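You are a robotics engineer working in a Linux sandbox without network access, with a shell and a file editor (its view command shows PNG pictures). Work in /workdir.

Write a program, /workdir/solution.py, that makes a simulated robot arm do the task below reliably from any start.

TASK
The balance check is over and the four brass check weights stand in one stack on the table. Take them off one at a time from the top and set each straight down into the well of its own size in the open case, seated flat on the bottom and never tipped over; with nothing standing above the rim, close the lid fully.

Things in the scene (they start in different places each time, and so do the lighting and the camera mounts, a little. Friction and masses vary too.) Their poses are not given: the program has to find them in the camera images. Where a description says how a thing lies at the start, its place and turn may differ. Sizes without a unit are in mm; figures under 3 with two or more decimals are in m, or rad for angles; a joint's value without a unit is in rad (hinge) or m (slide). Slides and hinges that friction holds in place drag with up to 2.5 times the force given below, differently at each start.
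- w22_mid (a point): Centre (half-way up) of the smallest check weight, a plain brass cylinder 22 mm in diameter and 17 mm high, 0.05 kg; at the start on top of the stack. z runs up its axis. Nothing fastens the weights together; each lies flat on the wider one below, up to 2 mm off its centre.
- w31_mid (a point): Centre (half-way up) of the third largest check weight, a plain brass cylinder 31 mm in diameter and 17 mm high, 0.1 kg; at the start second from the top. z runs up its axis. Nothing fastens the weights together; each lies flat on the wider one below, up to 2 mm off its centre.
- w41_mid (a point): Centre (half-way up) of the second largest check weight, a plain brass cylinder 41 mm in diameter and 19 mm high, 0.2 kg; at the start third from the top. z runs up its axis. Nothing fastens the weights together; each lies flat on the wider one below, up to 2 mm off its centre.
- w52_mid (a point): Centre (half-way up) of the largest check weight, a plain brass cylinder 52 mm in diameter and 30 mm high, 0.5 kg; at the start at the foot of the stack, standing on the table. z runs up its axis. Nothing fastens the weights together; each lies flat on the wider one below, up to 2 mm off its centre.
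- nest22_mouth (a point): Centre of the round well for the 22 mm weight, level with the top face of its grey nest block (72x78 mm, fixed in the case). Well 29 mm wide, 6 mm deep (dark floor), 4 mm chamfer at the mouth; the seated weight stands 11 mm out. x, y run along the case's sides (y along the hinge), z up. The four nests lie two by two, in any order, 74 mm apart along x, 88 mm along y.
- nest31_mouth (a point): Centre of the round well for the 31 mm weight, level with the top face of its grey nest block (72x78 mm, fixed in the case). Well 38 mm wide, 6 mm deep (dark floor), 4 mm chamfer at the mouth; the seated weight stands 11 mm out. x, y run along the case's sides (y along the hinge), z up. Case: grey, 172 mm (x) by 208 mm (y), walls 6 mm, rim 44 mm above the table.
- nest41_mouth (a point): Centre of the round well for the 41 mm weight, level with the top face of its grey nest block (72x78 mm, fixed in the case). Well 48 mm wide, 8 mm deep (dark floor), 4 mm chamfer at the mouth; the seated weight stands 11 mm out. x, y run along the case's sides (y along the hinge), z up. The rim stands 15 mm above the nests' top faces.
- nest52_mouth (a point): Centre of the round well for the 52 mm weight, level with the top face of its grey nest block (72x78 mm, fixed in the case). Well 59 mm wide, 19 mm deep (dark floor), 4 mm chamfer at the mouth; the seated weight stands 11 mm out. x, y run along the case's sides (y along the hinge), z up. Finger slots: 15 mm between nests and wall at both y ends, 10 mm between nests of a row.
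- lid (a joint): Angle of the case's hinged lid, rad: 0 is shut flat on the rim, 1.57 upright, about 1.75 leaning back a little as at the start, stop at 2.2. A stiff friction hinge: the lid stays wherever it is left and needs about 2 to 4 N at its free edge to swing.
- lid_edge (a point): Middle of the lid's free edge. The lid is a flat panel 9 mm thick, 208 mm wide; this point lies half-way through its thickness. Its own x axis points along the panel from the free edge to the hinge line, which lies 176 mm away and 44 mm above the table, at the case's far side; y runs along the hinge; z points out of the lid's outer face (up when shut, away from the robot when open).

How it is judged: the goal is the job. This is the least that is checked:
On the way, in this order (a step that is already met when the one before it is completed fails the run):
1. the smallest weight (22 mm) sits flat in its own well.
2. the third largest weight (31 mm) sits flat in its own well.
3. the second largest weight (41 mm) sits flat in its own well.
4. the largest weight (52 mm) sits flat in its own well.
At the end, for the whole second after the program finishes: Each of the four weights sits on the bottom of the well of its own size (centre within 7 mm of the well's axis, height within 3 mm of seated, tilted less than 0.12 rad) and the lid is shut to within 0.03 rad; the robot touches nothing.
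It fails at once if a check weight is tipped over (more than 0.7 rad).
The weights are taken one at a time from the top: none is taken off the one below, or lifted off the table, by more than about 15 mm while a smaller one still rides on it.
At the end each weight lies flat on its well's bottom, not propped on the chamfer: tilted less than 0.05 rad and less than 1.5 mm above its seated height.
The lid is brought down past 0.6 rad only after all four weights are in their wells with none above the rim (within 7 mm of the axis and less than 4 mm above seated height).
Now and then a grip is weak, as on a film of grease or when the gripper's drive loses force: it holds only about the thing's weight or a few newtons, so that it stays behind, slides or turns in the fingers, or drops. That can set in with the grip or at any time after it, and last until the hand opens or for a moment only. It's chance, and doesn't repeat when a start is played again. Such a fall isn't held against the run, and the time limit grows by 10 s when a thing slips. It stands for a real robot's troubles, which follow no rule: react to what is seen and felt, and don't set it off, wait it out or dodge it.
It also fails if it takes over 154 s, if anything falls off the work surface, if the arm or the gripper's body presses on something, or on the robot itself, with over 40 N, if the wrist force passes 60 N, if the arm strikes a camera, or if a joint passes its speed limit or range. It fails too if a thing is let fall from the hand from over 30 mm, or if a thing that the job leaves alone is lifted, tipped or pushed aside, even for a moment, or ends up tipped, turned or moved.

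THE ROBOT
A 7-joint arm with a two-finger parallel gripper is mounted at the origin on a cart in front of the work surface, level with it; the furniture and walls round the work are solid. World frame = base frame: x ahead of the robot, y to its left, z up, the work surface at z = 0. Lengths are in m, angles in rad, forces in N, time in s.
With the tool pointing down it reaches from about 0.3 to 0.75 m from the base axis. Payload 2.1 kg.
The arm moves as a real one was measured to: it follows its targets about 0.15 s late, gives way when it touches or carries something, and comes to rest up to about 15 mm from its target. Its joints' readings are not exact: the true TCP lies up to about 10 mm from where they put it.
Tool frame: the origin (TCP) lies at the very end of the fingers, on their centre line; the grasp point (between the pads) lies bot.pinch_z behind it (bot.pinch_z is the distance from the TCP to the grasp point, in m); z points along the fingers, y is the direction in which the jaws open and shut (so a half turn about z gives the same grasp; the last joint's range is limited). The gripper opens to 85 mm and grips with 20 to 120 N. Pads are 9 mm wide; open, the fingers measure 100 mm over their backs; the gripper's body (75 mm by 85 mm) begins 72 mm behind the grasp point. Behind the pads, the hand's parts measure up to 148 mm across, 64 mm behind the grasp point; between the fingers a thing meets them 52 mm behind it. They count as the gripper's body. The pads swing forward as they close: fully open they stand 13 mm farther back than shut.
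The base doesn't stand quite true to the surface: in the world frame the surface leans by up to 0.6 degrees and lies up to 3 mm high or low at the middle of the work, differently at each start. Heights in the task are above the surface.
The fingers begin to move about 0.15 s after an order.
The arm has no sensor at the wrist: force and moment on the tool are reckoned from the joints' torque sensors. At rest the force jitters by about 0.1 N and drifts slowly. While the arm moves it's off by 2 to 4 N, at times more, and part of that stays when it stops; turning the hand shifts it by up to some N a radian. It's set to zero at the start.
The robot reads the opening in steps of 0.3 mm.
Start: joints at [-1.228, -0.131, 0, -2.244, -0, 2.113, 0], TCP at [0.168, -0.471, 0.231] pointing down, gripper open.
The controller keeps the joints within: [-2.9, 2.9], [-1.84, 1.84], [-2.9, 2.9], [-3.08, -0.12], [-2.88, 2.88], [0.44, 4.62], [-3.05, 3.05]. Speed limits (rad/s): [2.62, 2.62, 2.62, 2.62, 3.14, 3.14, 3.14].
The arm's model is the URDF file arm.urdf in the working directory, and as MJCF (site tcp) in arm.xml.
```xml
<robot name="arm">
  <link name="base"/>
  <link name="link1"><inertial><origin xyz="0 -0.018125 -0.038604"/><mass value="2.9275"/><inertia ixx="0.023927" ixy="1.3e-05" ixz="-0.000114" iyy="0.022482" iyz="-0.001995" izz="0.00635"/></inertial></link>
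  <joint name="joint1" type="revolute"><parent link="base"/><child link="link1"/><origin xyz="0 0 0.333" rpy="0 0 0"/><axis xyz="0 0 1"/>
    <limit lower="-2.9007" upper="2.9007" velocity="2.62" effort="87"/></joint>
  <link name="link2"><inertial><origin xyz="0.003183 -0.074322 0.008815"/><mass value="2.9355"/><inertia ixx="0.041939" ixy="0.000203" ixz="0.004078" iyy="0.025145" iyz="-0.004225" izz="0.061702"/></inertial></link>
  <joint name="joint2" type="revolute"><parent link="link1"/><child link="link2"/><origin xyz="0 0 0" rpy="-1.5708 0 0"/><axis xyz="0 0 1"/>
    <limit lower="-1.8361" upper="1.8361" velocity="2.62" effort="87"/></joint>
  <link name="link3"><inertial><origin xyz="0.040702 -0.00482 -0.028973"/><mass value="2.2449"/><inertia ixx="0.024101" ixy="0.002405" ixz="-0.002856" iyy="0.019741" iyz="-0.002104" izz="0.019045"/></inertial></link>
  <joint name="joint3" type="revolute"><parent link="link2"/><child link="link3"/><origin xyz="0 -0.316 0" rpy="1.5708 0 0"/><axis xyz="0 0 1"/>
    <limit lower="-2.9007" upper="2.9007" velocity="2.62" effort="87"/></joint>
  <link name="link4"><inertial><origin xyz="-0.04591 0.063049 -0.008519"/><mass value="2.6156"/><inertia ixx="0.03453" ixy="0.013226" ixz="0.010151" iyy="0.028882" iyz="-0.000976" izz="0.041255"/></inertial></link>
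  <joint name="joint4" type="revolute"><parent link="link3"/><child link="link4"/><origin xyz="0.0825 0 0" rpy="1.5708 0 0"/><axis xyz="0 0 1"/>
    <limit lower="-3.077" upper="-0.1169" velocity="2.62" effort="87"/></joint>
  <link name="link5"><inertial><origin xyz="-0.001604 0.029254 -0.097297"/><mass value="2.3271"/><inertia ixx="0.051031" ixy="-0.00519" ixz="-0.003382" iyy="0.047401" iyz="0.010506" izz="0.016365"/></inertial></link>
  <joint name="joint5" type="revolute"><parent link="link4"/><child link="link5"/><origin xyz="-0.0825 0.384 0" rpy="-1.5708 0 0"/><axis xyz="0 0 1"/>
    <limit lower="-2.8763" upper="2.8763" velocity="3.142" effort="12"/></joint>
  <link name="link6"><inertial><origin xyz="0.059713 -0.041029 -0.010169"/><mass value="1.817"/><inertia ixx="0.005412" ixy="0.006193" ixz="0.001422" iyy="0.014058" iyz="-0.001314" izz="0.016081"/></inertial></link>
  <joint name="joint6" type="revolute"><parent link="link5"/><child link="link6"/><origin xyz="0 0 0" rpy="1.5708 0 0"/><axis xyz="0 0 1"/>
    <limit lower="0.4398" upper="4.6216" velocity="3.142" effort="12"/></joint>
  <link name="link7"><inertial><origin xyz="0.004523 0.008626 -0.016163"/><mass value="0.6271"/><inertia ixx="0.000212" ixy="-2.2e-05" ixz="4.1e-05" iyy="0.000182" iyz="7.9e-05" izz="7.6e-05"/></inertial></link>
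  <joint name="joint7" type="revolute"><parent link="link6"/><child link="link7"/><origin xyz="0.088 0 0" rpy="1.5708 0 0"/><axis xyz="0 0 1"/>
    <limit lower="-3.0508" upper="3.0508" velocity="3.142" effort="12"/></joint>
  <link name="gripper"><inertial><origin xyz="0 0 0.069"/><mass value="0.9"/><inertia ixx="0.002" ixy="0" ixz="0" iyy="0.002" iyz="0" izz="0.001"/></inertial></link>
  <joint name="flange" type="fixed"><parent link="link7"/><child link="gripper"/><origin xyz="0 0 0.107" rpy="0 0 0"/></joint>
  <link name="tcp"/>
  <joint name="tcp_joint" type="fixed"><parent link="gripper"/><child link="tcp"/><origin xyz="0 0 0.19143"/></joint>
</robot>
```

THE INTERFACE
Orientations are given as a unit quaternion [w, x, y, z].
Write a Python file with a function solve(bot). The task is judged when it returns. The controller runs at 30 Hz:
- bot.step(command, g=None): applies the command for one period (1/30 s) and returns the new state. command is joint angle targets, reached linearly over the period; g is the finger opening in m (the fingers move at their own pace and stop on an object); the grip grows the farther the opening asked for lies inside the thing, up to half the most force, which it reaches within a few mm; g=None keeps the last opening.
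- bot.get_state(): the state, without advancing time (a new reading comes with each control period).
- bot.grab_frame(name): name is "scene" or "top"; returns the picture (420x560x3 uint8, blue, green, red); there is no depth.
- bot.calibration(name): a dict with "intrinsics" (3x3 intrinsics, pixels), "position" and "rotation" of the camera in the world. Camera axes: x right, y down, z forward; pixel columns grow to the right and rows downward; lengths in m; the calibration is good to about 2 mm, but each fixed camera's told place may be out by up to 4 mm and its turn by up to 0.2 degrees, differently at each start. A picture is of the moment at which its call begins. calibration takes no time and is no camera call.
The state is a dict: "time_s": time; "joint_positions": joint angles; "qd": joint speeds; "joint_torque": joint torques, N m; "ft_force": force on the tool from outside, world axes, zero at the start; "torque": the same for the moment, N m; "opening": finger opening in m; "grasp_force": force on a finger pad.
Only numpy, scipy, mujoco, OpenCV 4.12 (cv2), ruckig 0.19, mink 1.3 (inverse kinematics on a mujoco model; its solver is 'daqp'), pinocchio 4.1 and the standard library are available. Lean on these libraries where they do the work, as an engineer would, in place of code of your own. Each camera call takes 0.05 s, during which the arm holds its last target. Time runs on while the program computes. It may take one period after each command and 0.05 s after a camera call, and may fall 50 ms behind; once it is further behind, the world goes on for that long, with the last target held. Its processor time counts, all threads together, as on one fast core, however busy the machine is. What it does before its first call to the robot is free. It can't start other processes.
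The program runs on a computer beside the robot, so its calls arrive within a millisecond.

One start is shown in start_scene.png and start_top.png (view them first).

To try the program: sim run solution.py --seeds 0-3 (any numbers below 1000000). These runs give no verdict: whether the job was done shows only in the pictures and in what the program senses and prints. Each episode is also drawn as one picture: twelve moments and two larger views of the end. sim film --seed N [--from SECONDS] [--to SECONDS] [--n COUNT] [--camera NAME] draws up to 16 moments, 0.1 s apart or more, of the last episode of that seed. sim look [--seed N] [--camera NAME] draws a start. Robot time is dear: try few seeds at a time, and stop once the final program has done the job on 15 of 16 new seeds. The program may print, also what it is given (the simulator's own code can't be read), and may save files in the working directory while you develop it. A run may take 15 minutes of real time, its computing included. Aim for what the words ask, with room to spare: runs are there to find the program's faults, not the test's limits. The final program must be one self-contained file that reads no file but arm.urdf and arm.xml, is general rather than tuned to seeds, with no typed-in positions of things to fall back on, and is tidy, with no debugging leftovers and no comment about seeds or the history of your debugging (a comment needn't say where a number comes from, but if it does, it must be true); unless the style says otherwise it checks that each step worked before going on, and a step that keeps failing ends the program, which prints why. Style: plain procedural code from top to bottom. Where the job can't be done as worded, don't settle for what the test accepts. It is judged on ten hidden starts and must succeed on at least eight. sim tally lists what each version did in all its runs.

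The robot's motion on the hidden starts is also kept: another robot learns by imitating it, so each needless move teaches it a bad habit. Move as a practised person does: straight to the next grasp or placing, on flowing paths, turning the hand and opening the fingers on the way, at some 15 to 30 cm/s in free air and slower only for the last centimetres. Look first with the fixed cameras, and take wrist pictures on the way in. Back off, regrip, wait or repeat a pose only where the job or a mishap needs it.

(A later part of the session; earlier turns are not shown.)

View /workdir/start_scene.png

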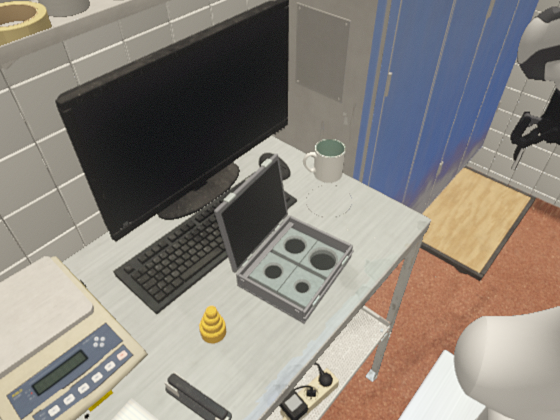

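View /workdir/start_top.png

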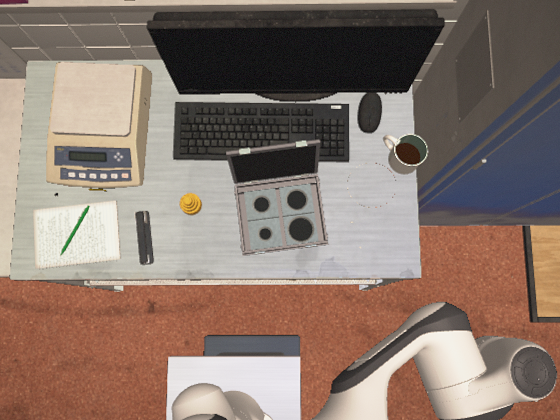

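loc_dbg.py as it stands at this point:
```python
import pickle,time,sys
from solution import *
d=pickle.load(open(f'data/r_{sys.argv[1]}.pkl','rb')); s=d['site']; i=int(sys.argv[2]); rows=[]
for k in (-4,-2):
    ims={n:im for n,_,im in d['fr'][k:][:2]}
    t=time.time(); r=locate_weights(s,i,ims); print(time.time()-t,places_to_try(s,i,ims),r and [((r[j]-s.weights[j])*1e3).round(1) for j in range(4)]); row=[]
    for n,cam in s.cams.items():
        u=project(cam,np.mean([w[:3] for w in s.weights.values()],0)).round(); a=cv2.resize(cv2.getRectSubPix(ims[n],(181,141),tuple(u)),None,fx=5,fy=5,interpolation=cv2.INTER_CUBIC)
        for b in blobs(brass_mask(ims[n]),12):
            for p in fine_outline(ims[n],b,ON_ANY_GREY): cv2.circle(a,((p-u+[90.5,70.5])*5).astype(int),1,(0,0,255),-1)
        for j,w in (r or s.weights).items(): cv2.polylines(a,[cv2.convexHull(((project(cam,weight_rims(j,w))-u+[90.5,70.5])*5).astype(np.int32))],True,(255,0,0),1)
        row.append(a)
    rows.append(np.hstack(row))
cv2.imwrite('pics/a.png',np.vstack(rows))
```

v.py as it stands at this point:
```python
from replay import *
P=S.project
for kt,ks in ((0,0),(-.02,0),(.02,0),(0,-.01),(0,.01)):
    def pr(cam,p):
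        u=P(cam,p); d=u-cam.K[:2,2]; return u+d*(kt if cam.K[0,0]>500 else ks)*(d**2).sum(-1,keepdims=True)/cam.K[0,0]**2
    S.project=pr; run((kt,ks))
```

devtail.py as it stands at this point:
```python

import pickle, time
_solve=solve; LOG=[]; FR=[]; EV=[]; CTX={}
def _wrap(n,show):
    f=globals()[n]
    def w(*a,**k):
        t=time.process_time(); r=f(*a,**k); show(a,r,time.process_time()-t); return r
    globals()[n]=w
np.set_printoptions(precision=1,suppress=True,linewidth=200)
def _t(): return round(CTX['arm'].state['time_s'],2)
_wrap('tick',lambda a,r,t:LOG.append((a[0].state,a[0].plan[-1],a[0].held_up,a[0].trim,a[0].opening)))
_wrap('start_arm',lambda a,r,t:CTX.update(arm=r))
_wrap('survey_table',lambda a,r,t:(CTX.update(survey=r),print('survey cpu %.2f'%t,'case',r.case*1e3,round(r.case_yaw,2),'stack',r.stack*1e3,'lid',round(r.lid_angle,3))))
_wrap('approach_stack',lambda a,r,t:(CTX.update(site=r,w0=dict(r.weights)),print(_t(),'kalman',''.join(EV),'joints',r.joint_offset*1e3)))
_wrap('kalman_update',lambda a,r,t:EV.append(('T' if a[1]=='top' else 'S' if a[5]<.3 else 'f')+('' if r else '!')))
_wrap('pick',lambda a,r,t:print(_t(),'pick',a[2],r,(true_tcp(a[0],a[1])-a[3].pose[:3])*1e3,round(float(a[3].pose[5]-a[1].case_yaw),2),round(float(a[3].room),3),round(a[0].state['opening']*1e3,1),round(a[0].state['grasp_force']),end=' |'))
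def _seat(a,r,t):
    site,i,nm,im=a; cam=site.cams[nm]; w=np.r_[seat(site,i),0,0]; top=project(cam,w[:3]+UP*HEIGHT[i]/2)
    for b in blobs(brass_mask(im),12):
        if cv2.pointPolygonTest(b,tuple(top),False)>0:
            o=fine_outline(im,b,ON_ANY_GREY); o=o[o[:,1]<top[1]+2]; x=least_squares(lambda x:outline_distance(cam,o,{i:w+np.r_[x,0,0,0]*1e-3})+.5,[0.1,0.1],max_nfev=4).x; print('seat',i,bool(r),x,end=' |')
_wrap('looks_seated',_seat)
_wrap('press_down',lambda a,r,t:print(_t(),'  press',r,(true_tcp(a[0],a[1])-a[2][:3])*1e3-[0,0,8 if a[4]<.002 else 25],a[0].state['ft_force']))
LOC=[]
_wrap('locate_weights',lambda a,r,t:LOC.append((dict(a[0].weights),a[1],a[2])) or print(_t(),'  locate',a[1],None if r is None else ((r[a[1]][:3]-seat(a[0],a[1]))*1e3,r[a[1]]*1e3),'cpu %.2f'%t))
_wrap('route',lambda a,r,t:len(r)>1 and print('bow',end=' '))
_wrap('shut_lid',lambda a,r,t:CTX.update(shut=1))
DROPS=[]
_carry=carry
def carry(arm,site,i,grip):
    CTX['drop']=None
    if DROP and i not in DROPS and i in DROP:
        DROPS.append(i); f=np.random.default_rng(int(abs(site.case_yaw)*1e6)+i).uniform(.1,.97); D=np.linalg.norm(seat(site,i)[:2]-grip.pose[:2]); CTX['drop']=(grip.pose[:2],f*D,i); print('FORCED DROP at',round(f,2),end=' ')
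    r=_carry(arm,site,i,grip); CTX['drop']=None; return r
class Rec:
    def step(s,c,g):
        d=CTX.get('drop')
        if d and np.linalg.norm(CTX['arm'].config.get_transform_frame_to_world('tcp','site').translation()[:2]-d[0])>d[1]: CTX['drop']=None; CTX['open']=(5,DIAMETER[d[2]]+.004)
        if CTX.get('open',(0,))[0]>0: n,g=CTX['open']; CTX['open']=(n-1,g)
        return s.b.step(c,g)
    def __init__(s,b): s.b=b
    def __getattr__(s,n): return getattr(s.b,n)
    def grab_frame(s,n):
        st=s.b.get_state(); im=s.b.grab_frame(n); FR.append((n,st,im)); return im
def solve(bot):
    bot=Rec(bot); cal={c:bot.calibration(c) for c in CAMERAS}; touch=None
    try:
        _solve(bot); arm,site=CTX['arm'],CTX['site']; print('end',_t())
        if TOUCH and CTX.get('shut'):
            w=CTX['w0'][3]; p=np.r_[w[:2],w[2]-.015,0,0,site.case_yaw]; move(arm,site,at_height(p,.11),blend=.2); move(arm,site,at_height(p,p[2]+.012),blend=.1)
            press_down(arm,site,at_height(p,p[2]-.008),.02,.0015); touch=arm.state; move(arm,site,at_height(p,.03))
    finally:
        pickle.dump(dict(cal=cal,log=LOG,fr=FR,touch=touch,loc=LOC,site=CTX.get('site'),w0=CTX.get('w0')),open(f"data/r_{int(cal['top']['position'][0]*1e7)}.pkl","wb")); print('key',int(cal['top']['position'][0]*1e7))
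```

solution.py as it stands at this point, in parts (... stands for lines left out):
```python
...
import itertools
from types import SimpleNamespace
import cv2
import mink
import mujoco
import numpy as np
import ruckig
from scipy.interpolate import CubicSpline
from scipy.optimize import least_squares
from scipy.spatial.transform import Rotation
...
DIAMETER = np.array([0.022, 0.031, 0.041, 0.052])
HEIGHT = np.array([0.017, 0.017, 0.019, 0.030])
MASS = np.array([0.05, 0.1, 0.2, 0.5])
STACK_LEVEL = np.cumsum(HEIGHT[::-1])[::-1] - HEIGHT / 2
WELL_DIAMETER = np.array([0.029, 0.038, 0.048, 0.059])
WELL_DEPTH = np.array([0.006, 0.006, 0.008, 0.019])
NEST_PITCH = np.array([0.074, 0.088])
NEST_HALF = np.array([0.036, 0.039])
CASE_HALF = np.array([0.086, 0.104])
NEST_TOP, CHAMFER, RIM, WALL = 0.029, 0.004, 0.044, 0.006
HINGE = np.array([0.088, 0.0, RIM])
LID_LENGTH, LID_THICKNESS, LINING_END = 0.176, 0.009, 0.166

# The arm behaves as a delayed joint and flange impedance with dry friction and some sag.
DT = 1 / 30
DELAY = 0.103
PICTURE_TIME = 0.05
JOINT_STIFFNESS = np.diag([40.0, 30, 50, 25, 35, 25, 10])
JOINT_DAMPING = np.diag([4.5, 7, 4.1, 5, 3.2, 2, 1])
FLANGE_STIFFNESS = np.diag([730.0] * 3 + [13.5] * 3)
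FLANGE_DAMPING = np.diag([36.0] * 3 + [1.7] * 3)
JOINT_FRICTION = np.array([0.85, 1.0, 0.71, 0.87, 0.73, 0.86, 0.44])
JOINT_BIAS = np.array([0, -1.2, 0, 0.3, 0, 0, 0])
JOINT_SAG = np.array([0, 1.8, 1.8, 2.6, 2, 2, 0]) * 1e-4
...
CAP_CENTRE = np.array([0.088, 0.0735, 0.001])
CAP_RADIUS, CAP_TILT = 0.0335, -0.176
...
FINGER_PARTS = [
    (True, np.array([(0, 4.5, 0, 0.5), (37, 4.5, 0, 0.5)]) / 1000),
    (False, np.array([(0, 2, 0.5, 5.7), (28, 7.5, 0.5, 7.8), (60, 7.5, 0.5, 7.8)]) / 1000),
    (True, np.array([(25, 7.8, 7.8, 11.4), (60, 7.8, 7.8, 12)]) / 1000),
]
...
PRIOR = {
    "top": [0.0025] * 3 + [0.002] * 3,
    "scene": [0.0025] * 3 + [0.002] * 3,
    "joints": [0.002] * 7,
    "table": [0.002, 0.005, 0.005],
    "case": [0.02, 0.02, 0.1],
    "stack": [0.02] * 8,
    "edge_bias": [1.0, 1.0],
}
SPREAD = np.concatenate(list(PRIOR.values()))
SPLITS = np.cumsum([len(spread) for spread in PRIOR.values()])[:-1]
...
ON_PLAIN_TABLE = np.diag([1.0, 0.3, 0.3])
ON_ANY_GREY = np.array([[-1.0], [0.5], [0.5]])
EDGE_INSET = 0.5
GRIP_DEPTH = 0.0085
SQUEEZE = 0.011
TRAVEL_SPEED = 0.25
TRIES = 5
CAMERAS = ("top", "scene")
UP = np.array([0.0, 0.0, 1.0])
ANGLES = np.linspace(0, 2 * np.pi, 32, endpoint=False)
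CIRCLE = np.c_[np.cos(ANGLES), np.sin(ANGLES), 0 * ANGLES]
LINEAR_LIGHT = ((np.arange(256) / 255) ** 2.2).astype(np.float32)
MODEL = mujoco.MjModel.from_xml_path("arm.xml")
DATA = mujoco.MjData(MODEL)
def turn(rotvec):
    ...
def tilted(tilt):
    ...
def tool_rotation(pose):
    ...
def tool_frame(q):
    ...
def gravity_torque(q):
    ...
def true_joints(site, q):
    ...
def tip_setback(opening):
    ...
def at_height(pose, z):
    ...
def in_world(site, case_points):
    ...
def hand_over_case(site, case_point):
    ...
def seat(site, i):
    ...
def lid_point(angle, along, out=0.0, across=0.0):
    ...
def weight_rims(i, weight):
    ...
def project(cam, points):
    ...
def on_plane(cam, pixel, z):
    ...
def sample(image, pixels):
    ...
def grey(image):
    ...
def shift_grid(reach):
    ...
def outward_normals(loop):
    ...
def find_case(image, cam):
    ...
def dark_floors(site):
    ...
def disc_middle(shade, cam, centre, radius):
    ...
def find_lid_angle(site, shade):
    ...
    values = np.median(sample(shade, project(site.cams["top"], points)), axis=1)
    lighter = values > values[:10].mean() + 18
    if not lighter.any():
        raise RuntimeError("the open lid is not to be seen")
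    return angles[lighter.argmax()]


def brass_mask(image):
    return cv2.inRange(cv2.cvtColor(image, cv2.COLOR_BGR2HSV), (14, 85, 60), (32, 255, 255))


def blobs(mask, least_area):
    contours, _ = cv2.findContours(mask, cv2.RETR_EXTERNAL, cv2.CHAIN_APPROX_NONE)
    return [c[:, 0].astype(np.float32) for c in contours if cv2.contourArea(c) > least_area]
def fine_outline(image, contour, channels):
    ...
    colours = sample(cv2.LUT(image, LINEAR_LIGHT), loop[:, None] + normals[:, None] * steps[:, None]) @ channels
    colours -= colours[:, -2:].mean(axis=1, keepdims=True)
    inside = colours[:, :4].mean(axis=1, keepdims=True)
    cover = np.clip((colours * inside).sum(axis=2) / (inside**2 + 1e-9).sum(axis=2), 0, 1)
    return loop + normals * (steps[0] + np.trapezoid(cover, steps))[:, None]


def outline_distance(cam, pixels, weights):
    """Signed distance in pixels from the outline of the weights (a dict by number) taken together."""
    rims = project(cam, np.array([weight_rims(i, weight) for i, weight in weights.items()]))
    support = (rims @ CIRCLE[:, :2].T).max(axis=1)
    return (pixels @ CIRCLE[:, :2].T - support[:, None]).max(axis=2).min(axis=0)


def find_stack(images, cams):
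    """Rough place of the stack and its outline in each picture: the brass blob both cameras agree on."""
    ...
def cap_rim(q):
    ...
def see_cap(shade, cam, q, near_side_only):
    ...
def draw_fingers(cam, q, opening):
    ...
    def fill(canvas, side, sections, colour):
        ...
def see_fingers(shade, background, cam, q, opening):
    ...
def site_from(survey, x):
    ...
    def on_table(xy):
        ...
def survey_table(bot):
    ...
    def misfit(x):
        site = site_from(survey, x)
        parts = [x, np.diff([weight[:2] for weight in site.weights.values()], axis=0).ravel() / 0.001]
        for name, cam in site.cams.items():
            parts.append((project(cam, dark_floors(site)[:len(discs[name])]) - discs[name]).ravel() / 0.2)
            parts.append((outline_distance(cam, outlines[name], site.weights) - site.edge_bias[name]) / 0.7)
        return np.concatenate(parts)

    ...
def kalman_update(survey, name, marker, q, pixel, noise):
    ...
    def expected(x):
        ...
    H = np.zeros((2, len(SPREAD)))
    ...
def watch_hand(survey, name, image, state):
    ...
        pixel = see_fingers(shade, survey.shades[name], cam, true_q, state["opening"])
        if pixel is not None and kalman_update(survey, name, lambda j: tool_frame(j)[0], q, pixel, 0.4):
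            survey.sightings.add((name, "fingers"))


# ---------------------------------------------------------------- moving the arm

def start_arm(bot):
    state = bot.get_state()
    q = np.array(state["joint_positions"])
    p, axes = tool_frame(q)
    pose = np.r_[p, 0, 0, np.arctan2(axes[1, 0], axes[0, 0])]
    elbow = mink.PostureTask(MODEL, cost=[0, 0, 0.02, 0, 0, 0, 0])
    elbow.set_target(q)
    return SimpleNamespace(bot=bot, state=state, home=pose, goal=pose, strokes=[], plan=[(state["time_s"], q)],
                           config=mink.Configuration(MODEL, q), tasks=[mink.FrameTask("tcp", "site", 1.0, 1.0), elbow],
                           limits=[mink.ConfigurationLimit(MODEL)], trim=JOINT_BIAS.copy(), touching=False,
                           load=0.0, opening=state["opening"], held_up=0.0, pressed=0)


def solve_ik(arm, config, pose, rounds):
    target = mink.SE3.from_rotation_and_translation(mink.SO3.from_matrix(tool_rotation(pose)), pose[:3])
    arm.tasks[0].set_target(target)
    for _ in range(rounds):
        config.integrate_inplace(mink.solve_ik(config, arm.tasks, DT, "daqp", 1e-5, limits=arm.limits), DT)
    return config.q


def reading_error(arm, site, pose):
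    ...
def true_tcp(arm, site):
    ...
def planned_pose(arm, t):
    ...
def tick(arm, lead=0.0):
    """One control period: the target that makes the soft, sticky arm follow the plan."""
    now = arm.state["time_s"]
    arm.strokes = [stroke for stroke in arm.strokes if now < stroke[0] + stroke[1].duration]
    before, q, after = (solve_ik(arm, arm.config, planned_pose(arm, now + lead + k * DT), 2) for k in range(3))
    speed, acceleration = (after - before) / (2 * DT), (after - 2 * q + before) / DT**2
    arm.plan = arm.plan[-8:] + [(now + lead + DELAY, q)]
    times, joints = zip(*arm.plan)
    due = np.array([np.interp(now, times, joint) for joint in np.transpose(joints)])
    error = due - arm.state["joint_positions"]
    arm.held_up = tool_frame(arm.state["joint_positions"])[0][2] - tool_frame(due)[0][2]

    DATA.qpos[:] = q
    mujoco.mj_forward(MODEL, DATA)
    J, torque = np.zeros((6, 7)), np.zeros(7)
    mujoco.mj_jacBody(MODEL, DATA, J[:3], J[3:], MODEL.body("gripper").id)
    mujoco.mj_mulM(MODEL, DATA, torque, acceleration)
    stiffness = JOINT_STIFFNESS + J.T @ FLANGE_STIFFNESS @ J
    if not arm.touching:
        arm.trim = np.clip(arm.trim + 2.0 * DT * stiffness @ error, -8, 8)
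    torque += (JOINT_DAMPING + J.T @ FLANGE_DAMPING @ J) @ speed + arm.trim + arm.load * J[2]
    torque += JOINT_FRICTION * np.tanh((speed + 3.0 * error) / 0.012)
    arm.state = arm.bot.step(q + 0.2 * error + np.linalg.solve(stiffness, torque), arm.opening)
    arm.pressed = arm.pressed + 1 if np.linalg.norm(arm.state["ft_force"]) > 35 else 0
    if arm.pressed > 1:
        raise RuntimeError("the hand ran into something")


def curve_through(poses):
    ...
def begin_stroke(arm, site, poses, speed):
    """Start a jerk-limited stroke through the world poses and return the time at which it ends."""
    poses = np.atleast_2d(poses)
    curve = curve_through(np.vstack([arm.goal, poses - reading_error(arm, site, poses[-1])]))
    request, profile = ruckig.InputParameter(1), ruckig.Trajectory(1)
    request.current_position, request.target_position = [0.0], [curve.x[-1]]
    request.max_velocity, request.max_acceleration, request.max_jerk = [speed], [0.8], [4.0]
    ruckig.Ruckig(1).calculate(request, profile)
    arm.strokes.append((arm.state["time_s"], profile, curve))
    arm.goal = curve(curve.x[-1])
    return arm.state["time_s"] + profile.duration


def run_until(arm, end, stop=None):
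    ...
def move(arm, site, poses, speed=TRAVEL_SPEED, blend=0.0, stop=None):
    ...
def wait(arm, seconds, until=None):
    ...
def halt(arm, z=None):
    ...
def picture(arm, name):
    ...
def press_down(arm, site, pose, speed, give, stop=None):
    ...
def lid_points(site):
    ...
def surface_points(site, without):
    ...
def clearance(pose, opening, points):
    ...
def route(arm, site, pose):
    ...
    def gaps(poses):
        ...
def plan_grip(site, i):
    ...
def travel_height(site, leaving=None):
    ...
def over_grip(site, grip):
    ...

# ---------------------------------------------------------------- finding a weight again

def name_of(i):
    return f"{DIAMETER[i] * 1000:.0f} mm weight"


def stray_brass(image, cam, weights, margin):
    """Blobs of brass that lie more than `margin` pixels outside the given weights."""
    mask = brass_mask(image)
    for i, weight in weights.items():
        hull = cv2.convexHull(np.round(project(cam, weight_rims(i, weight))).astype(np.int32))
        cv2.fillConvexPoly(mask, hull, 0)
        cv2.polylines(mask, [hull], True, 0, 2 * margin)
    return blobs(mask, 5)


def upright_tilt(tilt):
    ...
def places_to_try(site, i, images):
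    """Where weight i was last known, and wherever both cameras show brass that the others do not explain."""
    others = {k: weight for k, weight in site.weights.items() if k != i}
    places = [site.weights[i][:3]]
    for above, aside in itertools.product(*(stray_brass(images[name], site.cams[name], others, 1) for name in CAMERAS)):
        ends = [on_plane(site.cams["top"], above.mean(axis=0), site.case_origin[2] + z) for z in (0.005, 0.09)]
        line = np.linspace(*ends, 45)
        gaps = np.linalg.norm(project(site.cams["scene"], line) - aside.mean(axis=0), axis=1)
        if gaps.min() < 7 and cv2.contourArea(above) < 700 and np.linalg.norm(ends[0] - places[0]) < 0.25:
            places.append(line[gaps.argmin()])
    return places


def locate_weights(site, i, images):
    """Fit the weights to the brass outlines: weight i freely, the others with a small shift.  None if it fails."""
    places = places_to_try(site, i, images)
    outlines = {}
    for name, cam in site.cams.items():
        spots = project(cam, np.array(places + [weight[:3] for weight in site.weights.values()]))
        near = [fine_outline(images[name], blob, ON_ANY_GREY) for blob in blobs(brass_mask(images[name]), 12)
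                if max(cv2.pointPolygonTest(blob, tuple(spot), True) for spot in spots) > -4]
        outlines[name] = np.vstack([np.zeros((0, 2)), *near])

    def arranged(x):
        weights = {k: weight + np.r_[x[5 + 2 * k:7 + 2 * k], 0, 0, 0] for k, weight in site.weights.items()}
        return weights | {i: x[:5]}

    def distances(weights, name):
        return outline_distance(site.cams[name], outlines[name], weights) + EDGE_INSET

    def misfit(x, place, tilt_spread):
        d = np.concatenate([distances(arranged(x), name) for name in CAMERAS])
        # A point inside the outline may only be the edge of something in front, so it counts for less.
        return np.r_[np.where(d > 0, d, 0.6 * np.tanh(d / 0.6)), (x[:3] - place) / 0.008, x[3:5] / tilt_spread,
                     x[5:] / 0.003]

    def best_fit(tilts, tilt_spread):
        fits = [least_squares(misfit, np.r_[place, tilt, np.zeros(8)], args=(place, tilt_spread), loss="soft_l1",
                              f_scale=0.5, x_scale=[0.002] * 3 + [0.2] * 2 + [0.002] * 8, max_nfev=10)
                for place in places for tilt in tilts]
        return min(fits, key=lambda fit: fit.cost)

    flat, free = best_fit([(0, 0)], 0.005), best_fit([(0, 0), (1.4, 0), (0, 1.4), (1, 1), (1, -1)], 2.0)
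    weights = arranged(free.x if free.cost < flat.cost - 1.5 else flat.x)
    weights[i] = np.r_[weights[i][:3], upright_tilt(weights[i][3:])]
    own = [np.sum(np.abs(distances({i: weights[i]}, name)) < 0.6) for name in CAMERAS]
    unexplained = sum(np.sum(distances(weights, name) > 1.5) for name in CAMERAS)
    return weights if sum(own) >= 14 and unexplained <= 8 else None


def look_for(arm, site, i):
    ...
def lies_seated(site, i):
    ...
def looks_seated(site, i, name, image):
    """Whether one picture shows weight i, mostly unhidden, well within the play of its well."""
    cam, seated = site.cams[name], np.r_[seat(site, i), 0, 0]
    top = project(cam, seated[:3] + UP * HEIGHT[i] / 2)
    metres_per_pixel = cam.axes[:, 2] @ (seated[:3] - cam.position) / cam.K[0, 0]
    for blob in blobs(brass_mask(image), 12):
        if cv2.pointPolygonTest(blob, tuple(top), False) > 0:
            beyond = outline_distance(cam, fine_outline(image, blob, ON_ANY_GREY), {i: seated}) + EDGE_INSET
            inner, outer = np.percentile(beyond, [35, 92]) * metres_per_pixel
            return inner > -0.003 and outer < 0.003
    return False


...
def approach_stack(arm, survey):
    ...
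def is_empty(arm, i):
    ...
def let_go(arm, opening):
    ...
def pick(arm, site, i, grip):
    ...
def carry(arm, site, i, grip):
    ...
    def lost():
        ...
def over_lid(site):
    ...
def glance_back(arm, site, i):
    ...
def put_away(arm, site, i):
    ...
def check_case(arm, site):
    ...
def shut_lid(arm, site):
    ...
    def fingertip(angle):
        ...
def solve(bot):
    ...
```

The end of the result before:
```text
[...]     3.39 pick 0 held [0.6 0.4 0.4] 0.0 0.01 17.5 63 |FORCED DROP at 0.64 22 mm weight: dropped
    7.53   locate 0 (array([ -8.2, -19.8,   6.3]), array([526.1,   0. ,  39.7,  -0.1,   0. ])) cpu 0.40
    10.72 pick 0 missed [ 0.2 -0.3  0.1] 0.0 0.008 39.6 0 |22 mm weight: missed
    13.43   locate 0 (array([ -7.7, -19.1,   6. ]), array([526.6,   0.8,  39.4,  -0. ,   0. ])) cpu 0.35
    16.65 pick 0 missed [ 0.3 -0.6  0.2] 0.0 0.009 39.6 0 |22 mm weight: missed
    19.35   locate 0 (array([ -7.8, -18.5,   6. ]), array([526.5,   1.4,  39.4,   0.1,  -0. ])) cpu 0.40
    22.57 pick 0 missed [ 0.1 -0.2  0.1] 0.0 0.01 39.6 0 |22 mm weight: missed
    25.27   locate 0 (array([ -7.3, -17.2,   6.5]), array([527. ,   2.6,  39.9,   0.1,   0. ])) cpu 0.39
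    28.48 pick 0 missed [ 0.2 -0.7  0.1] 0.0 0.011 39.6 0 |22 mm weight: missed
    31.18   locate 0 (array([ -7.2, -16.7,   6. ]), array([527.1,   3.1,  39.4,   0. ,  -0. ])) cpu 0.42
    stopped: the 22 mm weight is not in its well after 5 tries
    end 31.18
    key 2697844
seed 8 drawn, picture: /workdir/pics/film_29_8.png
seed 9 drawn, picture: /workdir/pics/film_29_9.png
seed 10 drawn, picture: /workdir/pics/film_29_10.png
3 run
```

```bash
cd /workdir; cat > loc_dbg.py <<'E'
import pickle,time,sys
from solution import *
rows=[]
for arg in sys.argv[1:]:
    key,k=arg.split(':'); d=pickle.load(open(f'data/r_{key}.pkl','rb')); s=d['site']; s.weights,i,ims=d['loc'][int(k)]
    t=time.time(); r=locate_weights(s,i,ims); print(arg,i,round(time.time()-t,2),np.round(places_to_try(s,i,ims),3).tolist(),r and (r[i]*1e3).round(1)); row=[]
    for n,cam in s.cams.items():
        u=project(cam,(r or s.weights)[i][:3]).round(); a=cv2.resize(cv2.getRectSubPix(ims[n],(111,61),tuple(u)),None,fx=7,fy=7,interpolation=cv2.INTER_CUBIC)
        for b in blobs(brass_mask(ims[n]),12):
            for p in fine_outline(ims[n],b,ON_ANY_GREY): cv2.circle(a,((p-u+[55.5,30.5])*7).astype(int),1,(0,0,255),-1)
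        for j,w in (r or s.weights).items(): cv2.polylines(a,[cv2.convexHull(((project(cam,weight_rims(j,w))-u+[55.5,30.5])*7).astype(np.int32))],True,(255,0,0),1)
        row.append(a)
    rows.append(np.hstack(row))
cv2.imwrite('pics/a.png',np.vstack(rows))
E
python loc_dbg.py 2513413:0 2697844:0 2697844:3 2513993:2; cat > v.py <<'E'
import pickle,numpy as np
np.set_printoptions(precision=2,suppress=True,linewidth=200)
for k in ('2513413','2513993'):
    L=pickle.load(open(f'data/r_{k}.pkl','rb'))['log']; v=np.array([l[0]['qd'] for l in L]); j=np.abs(v).max(1).argmax()
    for l in L[j-5:j+3]: print(round(l[0]['time_s'],2),l[0]['qd'],l[1][1],l[0]['grasp_force'])
E
python v.py
```

View /workdir/pics/a.png

```text
2513413:0 0 0.57 [[0.531, 0.11, 0.032], [0.531, 0.11, 0.034], [0.553, 0.337, 0.04]] None
2697844:0 0 0.42 [[0.531, 0.007, 0.033], [0.526, 0.001, 0.042]] [ 5.261e+02  0.000e+00  3.970e+01 -1.000e-01  0.000e+00]
2697844:3 0 0.41 [[0.526, 0.001, 0.039], [0.527, 0.003, 0.042]] [5.27e+02 2.60e+00 3.99e+01 1.00e-01 0.00e+00]
2513993:2 3 0.49 [[0.499, -0.218, 0.024], [0.498, -0.218, 0.027]] [ 4.997e+02 -2.185e+02  2.240e+01 -2.000e-01 -0.000e+00]
9.28 [-0.  0.  0.  0. -0.  0.  0.] [-0.77 -0.38 -0.   -2.58 -0.    2.21 -0.24] 0.0
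9.32 [ 0.  0. -0.  0.  0.  0.  0.] [-0.78 -0.38 -0.   -2.58 -0.    2.21 -0.24] 0.0
9.35 [-0.83  0.01  0.13  0.12 -0.03 -0.14  1.05] [-0.8  -0.38 -0.   -2.57 -0.    2.2  -0.23] 0.0
9.38 [-1.77  0.02  0.02  0.37 -0.26 -0.33  1.14] [-0.82 -0.37 -0.   -2.56 -0.    2.2  -0.23] 0.0
9.42 [-2.36  0.05 -0.1   0.57 -0.25 -0.41  0.52] [-0.83 -0.37 -0.   -2.56 -0.    2.2  -0.22] 0.0
9.45 [-2.64  0.12 -0.3   0.69 -0.16 -0.45  0.09] [-0.85 -0.36 -0.   -2.55 -0.    2.2  -0.21] 0.0
9.48 [-2.45  0.19 -0.48  0.75  0.01 -0.45 -0.08] [-0.87 -0.36 -0.   -2.54 -0.    2.19 -0.21] 0.0
9.52 [-1.99  0.24 -0.53  0.71  0.01 -0.42 -0.22] [-0.88 -0.35 -0.   -2.54 -0.    2.19 -0.2 ] 0.0
8.41 [ 1.57  0.17 -0.06 -0.3   0.23  0.52  1.55] [-0.83 -0.34  0.   -2.67 -0.    2.34 -0.15] 0.0
8.44 [ 2.09  0.3   0.09 -0.37  0.14  0.67  2.16] [-0.81 -0.33  0.   -2.67 -0.    2.35 -0.12] 0.0
8.47 [ 2.23  0.41  0.21 -0.34 -0.02  0.72  2.65] [-0.79 -0.33  0.   -2.67 -0.    2.35 -0.08] 0.0
8.51 [ 2.09  0.49  0.31 -0.28  0.    0.7   2.94] [-0.78 -0.32  0.   -2.67 -0.    2.36 -0.05] 0.0
8.54 [ 1.74  0.51  0.35 -0.19 -0.05  0.62  3.08] [-0.76 -0.31  0.   -2.67 -0.    2.37 -0.02] 0.0
8.57 [ 1.31  0.49  0.29 -0.12 -0.13  0.52  3.12] [-0.74 -0.31  0.   -2.67 -0.    2.38  0.02] 0.0
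8.61 [ 0.91  0.43  0.11 -0.05 -0.18  0.4   3.02] [-0.72 -0.3   0.   -2.67 -0.    2.38  0.05] 0.0
8.64 [ 0.52  0.36 -0.03  0.01 -0.22  0.3   2.44] [-0.7  -0.29  0.   -2.67 -0.    2.39  0.09] 0.0
```

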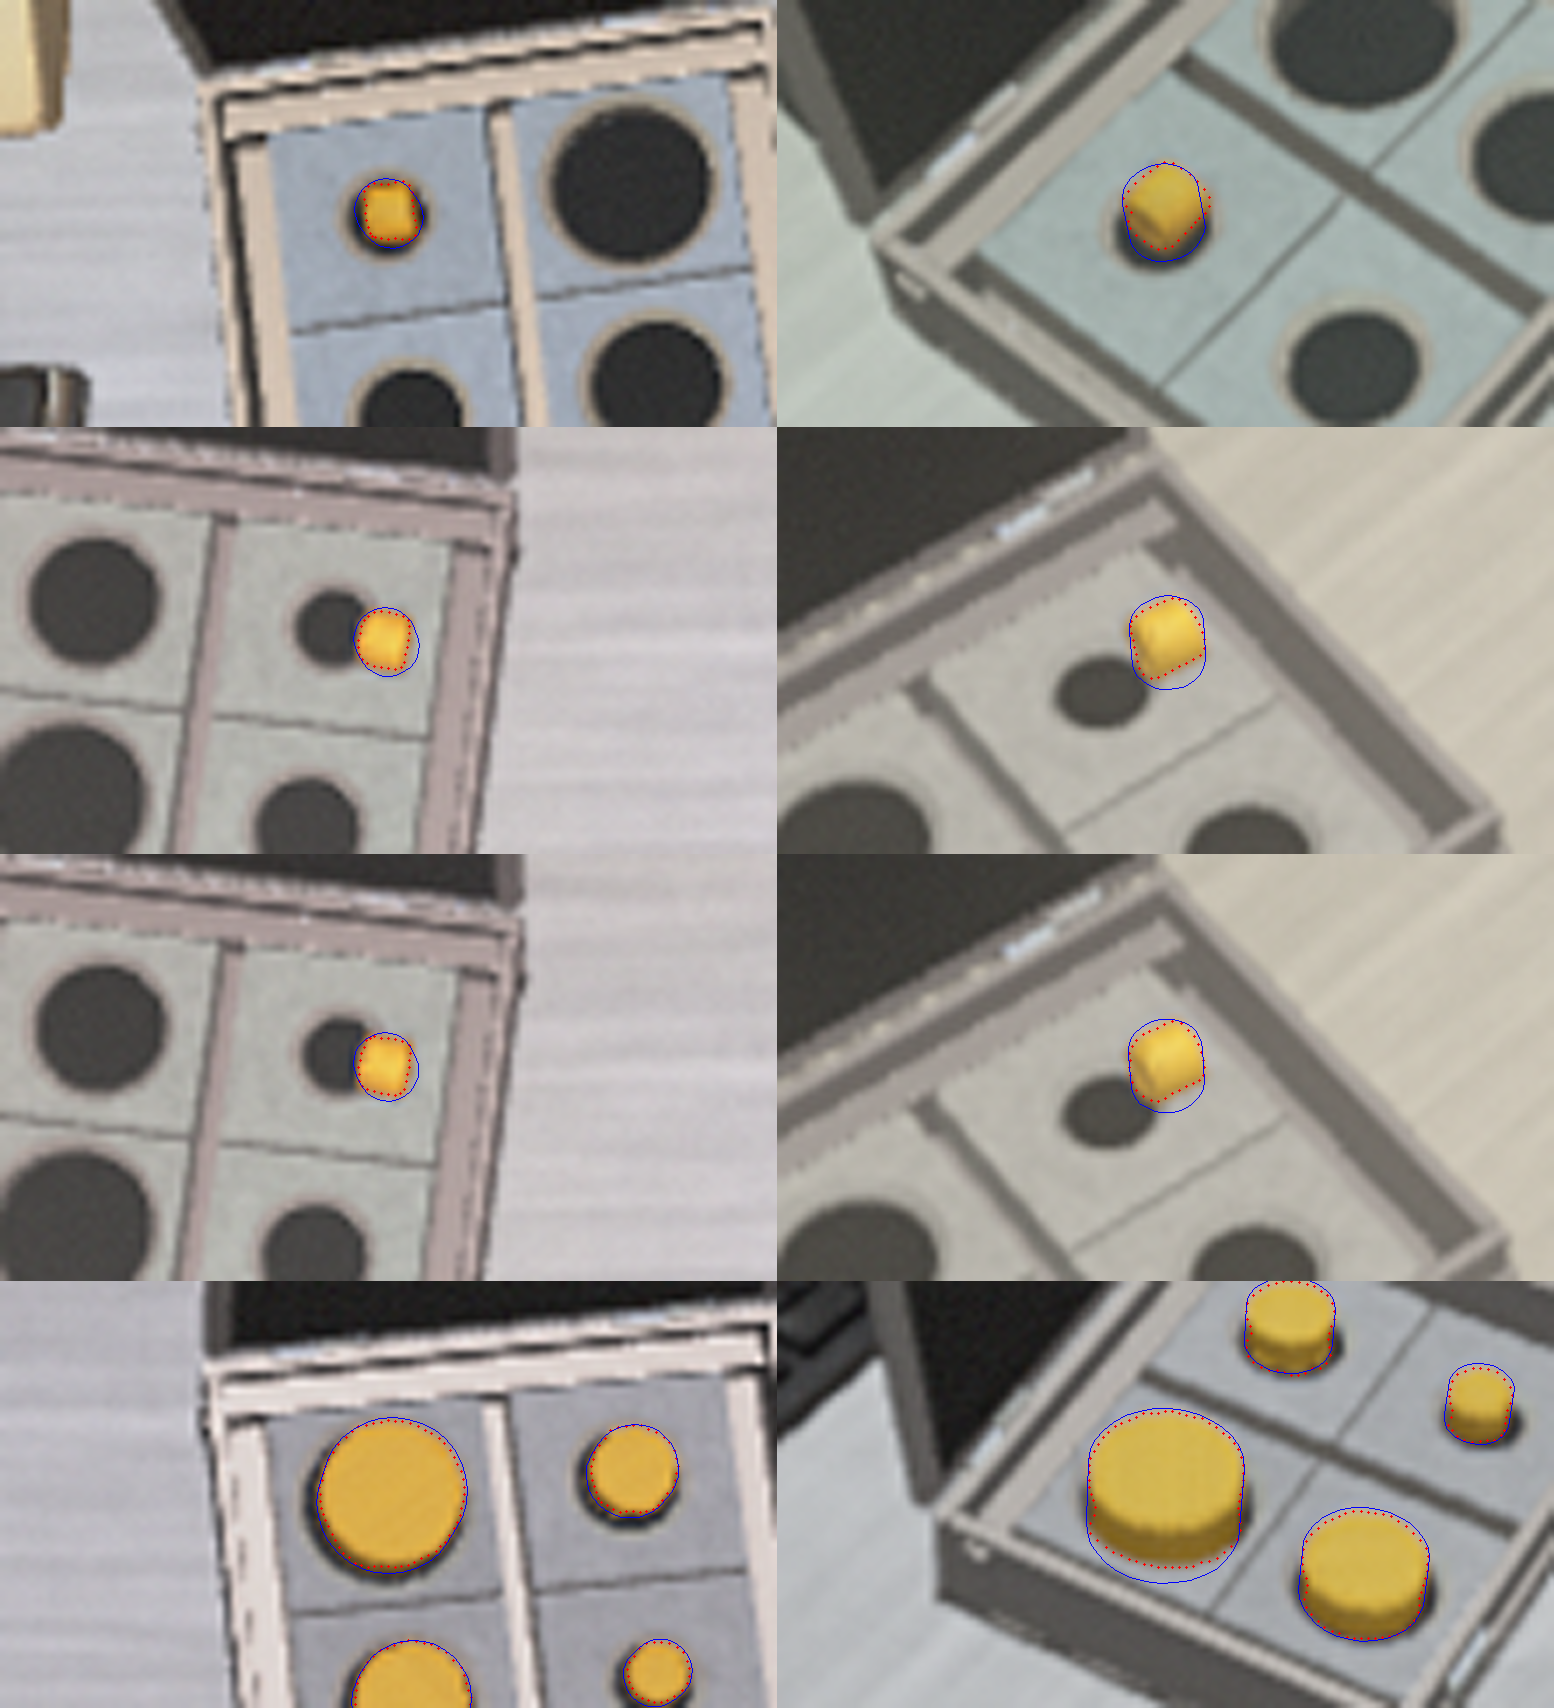

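```bash
cd /workdir; python - <<'E'
s=open('solution.py').read()
def rep(a,b,n=1):
    global s
    assert s.count(a)==n,(a,s.count(a)); s=s.replace(a,b)
# clock
a=s.index('def start_arm'); head,s=s[:a],s[a:]
s=s.replace('arm.state["time_s"]','clock(arm)')
rep('def solve_ik(','''def clock(arm):
    """Time by which the plan runs: it stands still while a long computation holds up the commands."""
    return arm.state["time_s"] - arm.stalled


def solve_ik(''')
rep('held_up=0.0, pressed=0)','held_up=0.0, pressed=0, stalled=0.0, command=q)')
rep('''    arm.state = arm.bot.step(q + 0.2 * error + np.linalg.solve(stiffness, torque), arm.opening)
''','''    target = q + 0.2 * error + np.linalg.solve(stiffness, torque)
    arm.command = np.clip(target, arm.command - MAX_JOINT_STEP, arm.command + MAX_JOINT_STEP)
    arm.state = arm.bot.step(arm.command, arm.opening)
    if clock(arm) > now + 2 * DT:
        arm.stalled += clock(arm) - now - DT
''')
s=head+s
rep('PICTURE_TIME = 0.05','PICTURE_TIME = 0.05\nMAX_JOINT_STEP = 0.065')
rep('''def brass_mask(image):
    return cv2.inRange(cv2.cvtColor(image, cv2.COLOR_BGR2HSV), (14, 85, 60)''','''def brass_mask(image, saturation=85):
    return cv2.inRange(cv2.cvtColor(image, cv2.COLOR_BGR2HSV), (14, saturation, 60)''')
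rep('''def stray_brass(image, cam, weights, margin):
    """Blobs of brass that lie more than `margin` pixels outside the given weights."""
    mask = brass_mask(image)''','''def stray_brass(image, cam, weights):
    """Blobs of unmistakable brass outside the given weights."""
    mask = brass_mask(image, saturation=115)''')
rep('True, 0, 2 * margin)','True, 0, 2)'); rep('others, 1) for','others) for')
rep('''def outline_distance(cam, pixels, weights):
    """Signed distance in pixels from the outline of the weights (a dict by number) taken together."""
    rims = project(cam, np.array([weight_rims(i, weight) for i, weight in weights.items()]))
    support = (rims @ CIRCLE[:, :2].T).max(axis=1)''','''def outline_distance(site, name, pixels, weights):
    """Signed distance in pixels from the outline of the weights (a dict by number) taken together."""
    rims = np.array([weight_rims(i, weight) for i, weight in weights.items()])
    # In the case, the nests hide what lies much below their chamfers.
    in_case = np.all(np.abs((rims - site.case_origin) @ site.case_axes[:, :2]) < CASE_HALF - WALL, axis=2)
    rims[in_case, 2] = np.maximum(rims[in_case, 2], site.case_origin[2] + NEST_TOP - 2 * CHAMFER)
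    support = (project(site.cams[name], rims) @ CIRCLE[:, :2].T).max(axis=1)''')
rep('outline_distance(cam, outlines[name], site.weights)','outline_distance(site, name, outlines[name], site.weights)')
rep('outline_distance(site.cams[name], outlines[name], weights)','outline_distance(site, name, outlines[name], weights)')
rep('outline_distance(cam, fine_outline','outline_distance(site, name, fine_outline')
rep('''        # A point inside the outline may only be the edge of something in front, so it counts for less.
        return np.r_[np.where(d > 0, d, 0.6 * np.tanh(d / 0.6)), (x[:3] - place) / 0.008, x[3:5] / tilt_spread,
                     x[5:] / 0.003]''','''        # A point inside the outline may only be the edge of something in front, so it counts for less.
        limit = np.where(d > 0, 3.0, 1.2)
        return np.r_[limit * np.tanh(d / limit), (x[:3] - place) / 0.008, x[3:5] / tilt_spread, x[5:] / 0.003]''')
rep('max_nfev=10)','max_nfev=12)')
rep('''    unexplained = sum(np.sum(distances(weights, name) > 1.5) for name in CAMERAS)''','''    unexplained = sum(np.sum(np.abs(distances(weights, name) - 4) < 2.5) for name in CAMERAS)''')
rep('''    weights = arranged(free.x''','''    print("DBG",round(flat.cost,2),round(free.cost,2),free.x[3:5].round(2))
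    weights = arranged(free.x''')
open('solution.py','w').write(s)
s=open('devtail.py').read()
s=s.replace("outline_distance(cam,o","outline_distance(site,nm,o")
open('devtail.py','w').write(s)
E
python loc_dbg.py 2513993:0 2513993:1 2697844:1 2697844:2;python loc_dbg.py 2513413:0 2697844:0 2697844:3 2513993:2
```

View /workdir/pics/a.png

```text
DBG 8.82 7.54 [-0.26 -0.22]
2513993:0 0 0.58 [[0.447, -0.172, 0.031], [0.457, -0.137, 0.008]] [ 457.5 -137.4    9.4    0.    -0. ]
DBG 9.84 9.82 [0.01 0.01]
2513993:1 1 0.6 [[0.457, -0.2, 0.031], [0.441, -0.096, 0.008]] [ 4.414e+02 -9.610e+01  7.000e+00  1.000e-01  1.000e-01]
DBG 8.97 6.3 [ 1.56 -0.19]
2697844:1 0 0.6 [[0.526, 0.0, 0.04], [0.527, 0.002, 0.042]] [ 5.2660e+02  1.5000e+00  4.2200e+01  1.5582e+03 -1.8930e+02]
DBG 9.05 6.39 [ 1.57 -0.17]
2697844:2 0 0.63 [[0.527, 0.001, 0.039], [0.526, 0.003, 0.044]] [  526.7     2.     42.2 -1551.6   171.4]
DBG 15.73 11.15 [1.58 0.21]
2513413:0 0 0.63 [[0.531, 0.11, 0.032], [0.531, 0.109, 0.032]] [  531.4   109.2    34.5 -1533.3  -206.9]
DBG 8.97 6.85 [ 1.55 -0.18]
2697844:0 0 0.62 [[0.531, 0.007, 0.033], [0.527, 0.0, 0.042]] [ 5.2650e+02  5.0000e-01  4.2100e+01  1.5491e+03 -1.7670e+02]
DBG 8.87 6.19 [ 1.57 -0.16]
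2697844:3 0 0.55 [[0.526, 0.001, 0.039], [0.527, 0.003, 0.042]] [  527.      2.9    42.2 -1559.5   163.1]
DBG 21.58 17.63 [0.15 0.11]
2513993:2 3 0.61 [[0.499, -0.218, 0.024], [0.499, -0.218, 0.025]] [ 497.9 -216.6   26.7  147.5  113.7]
```

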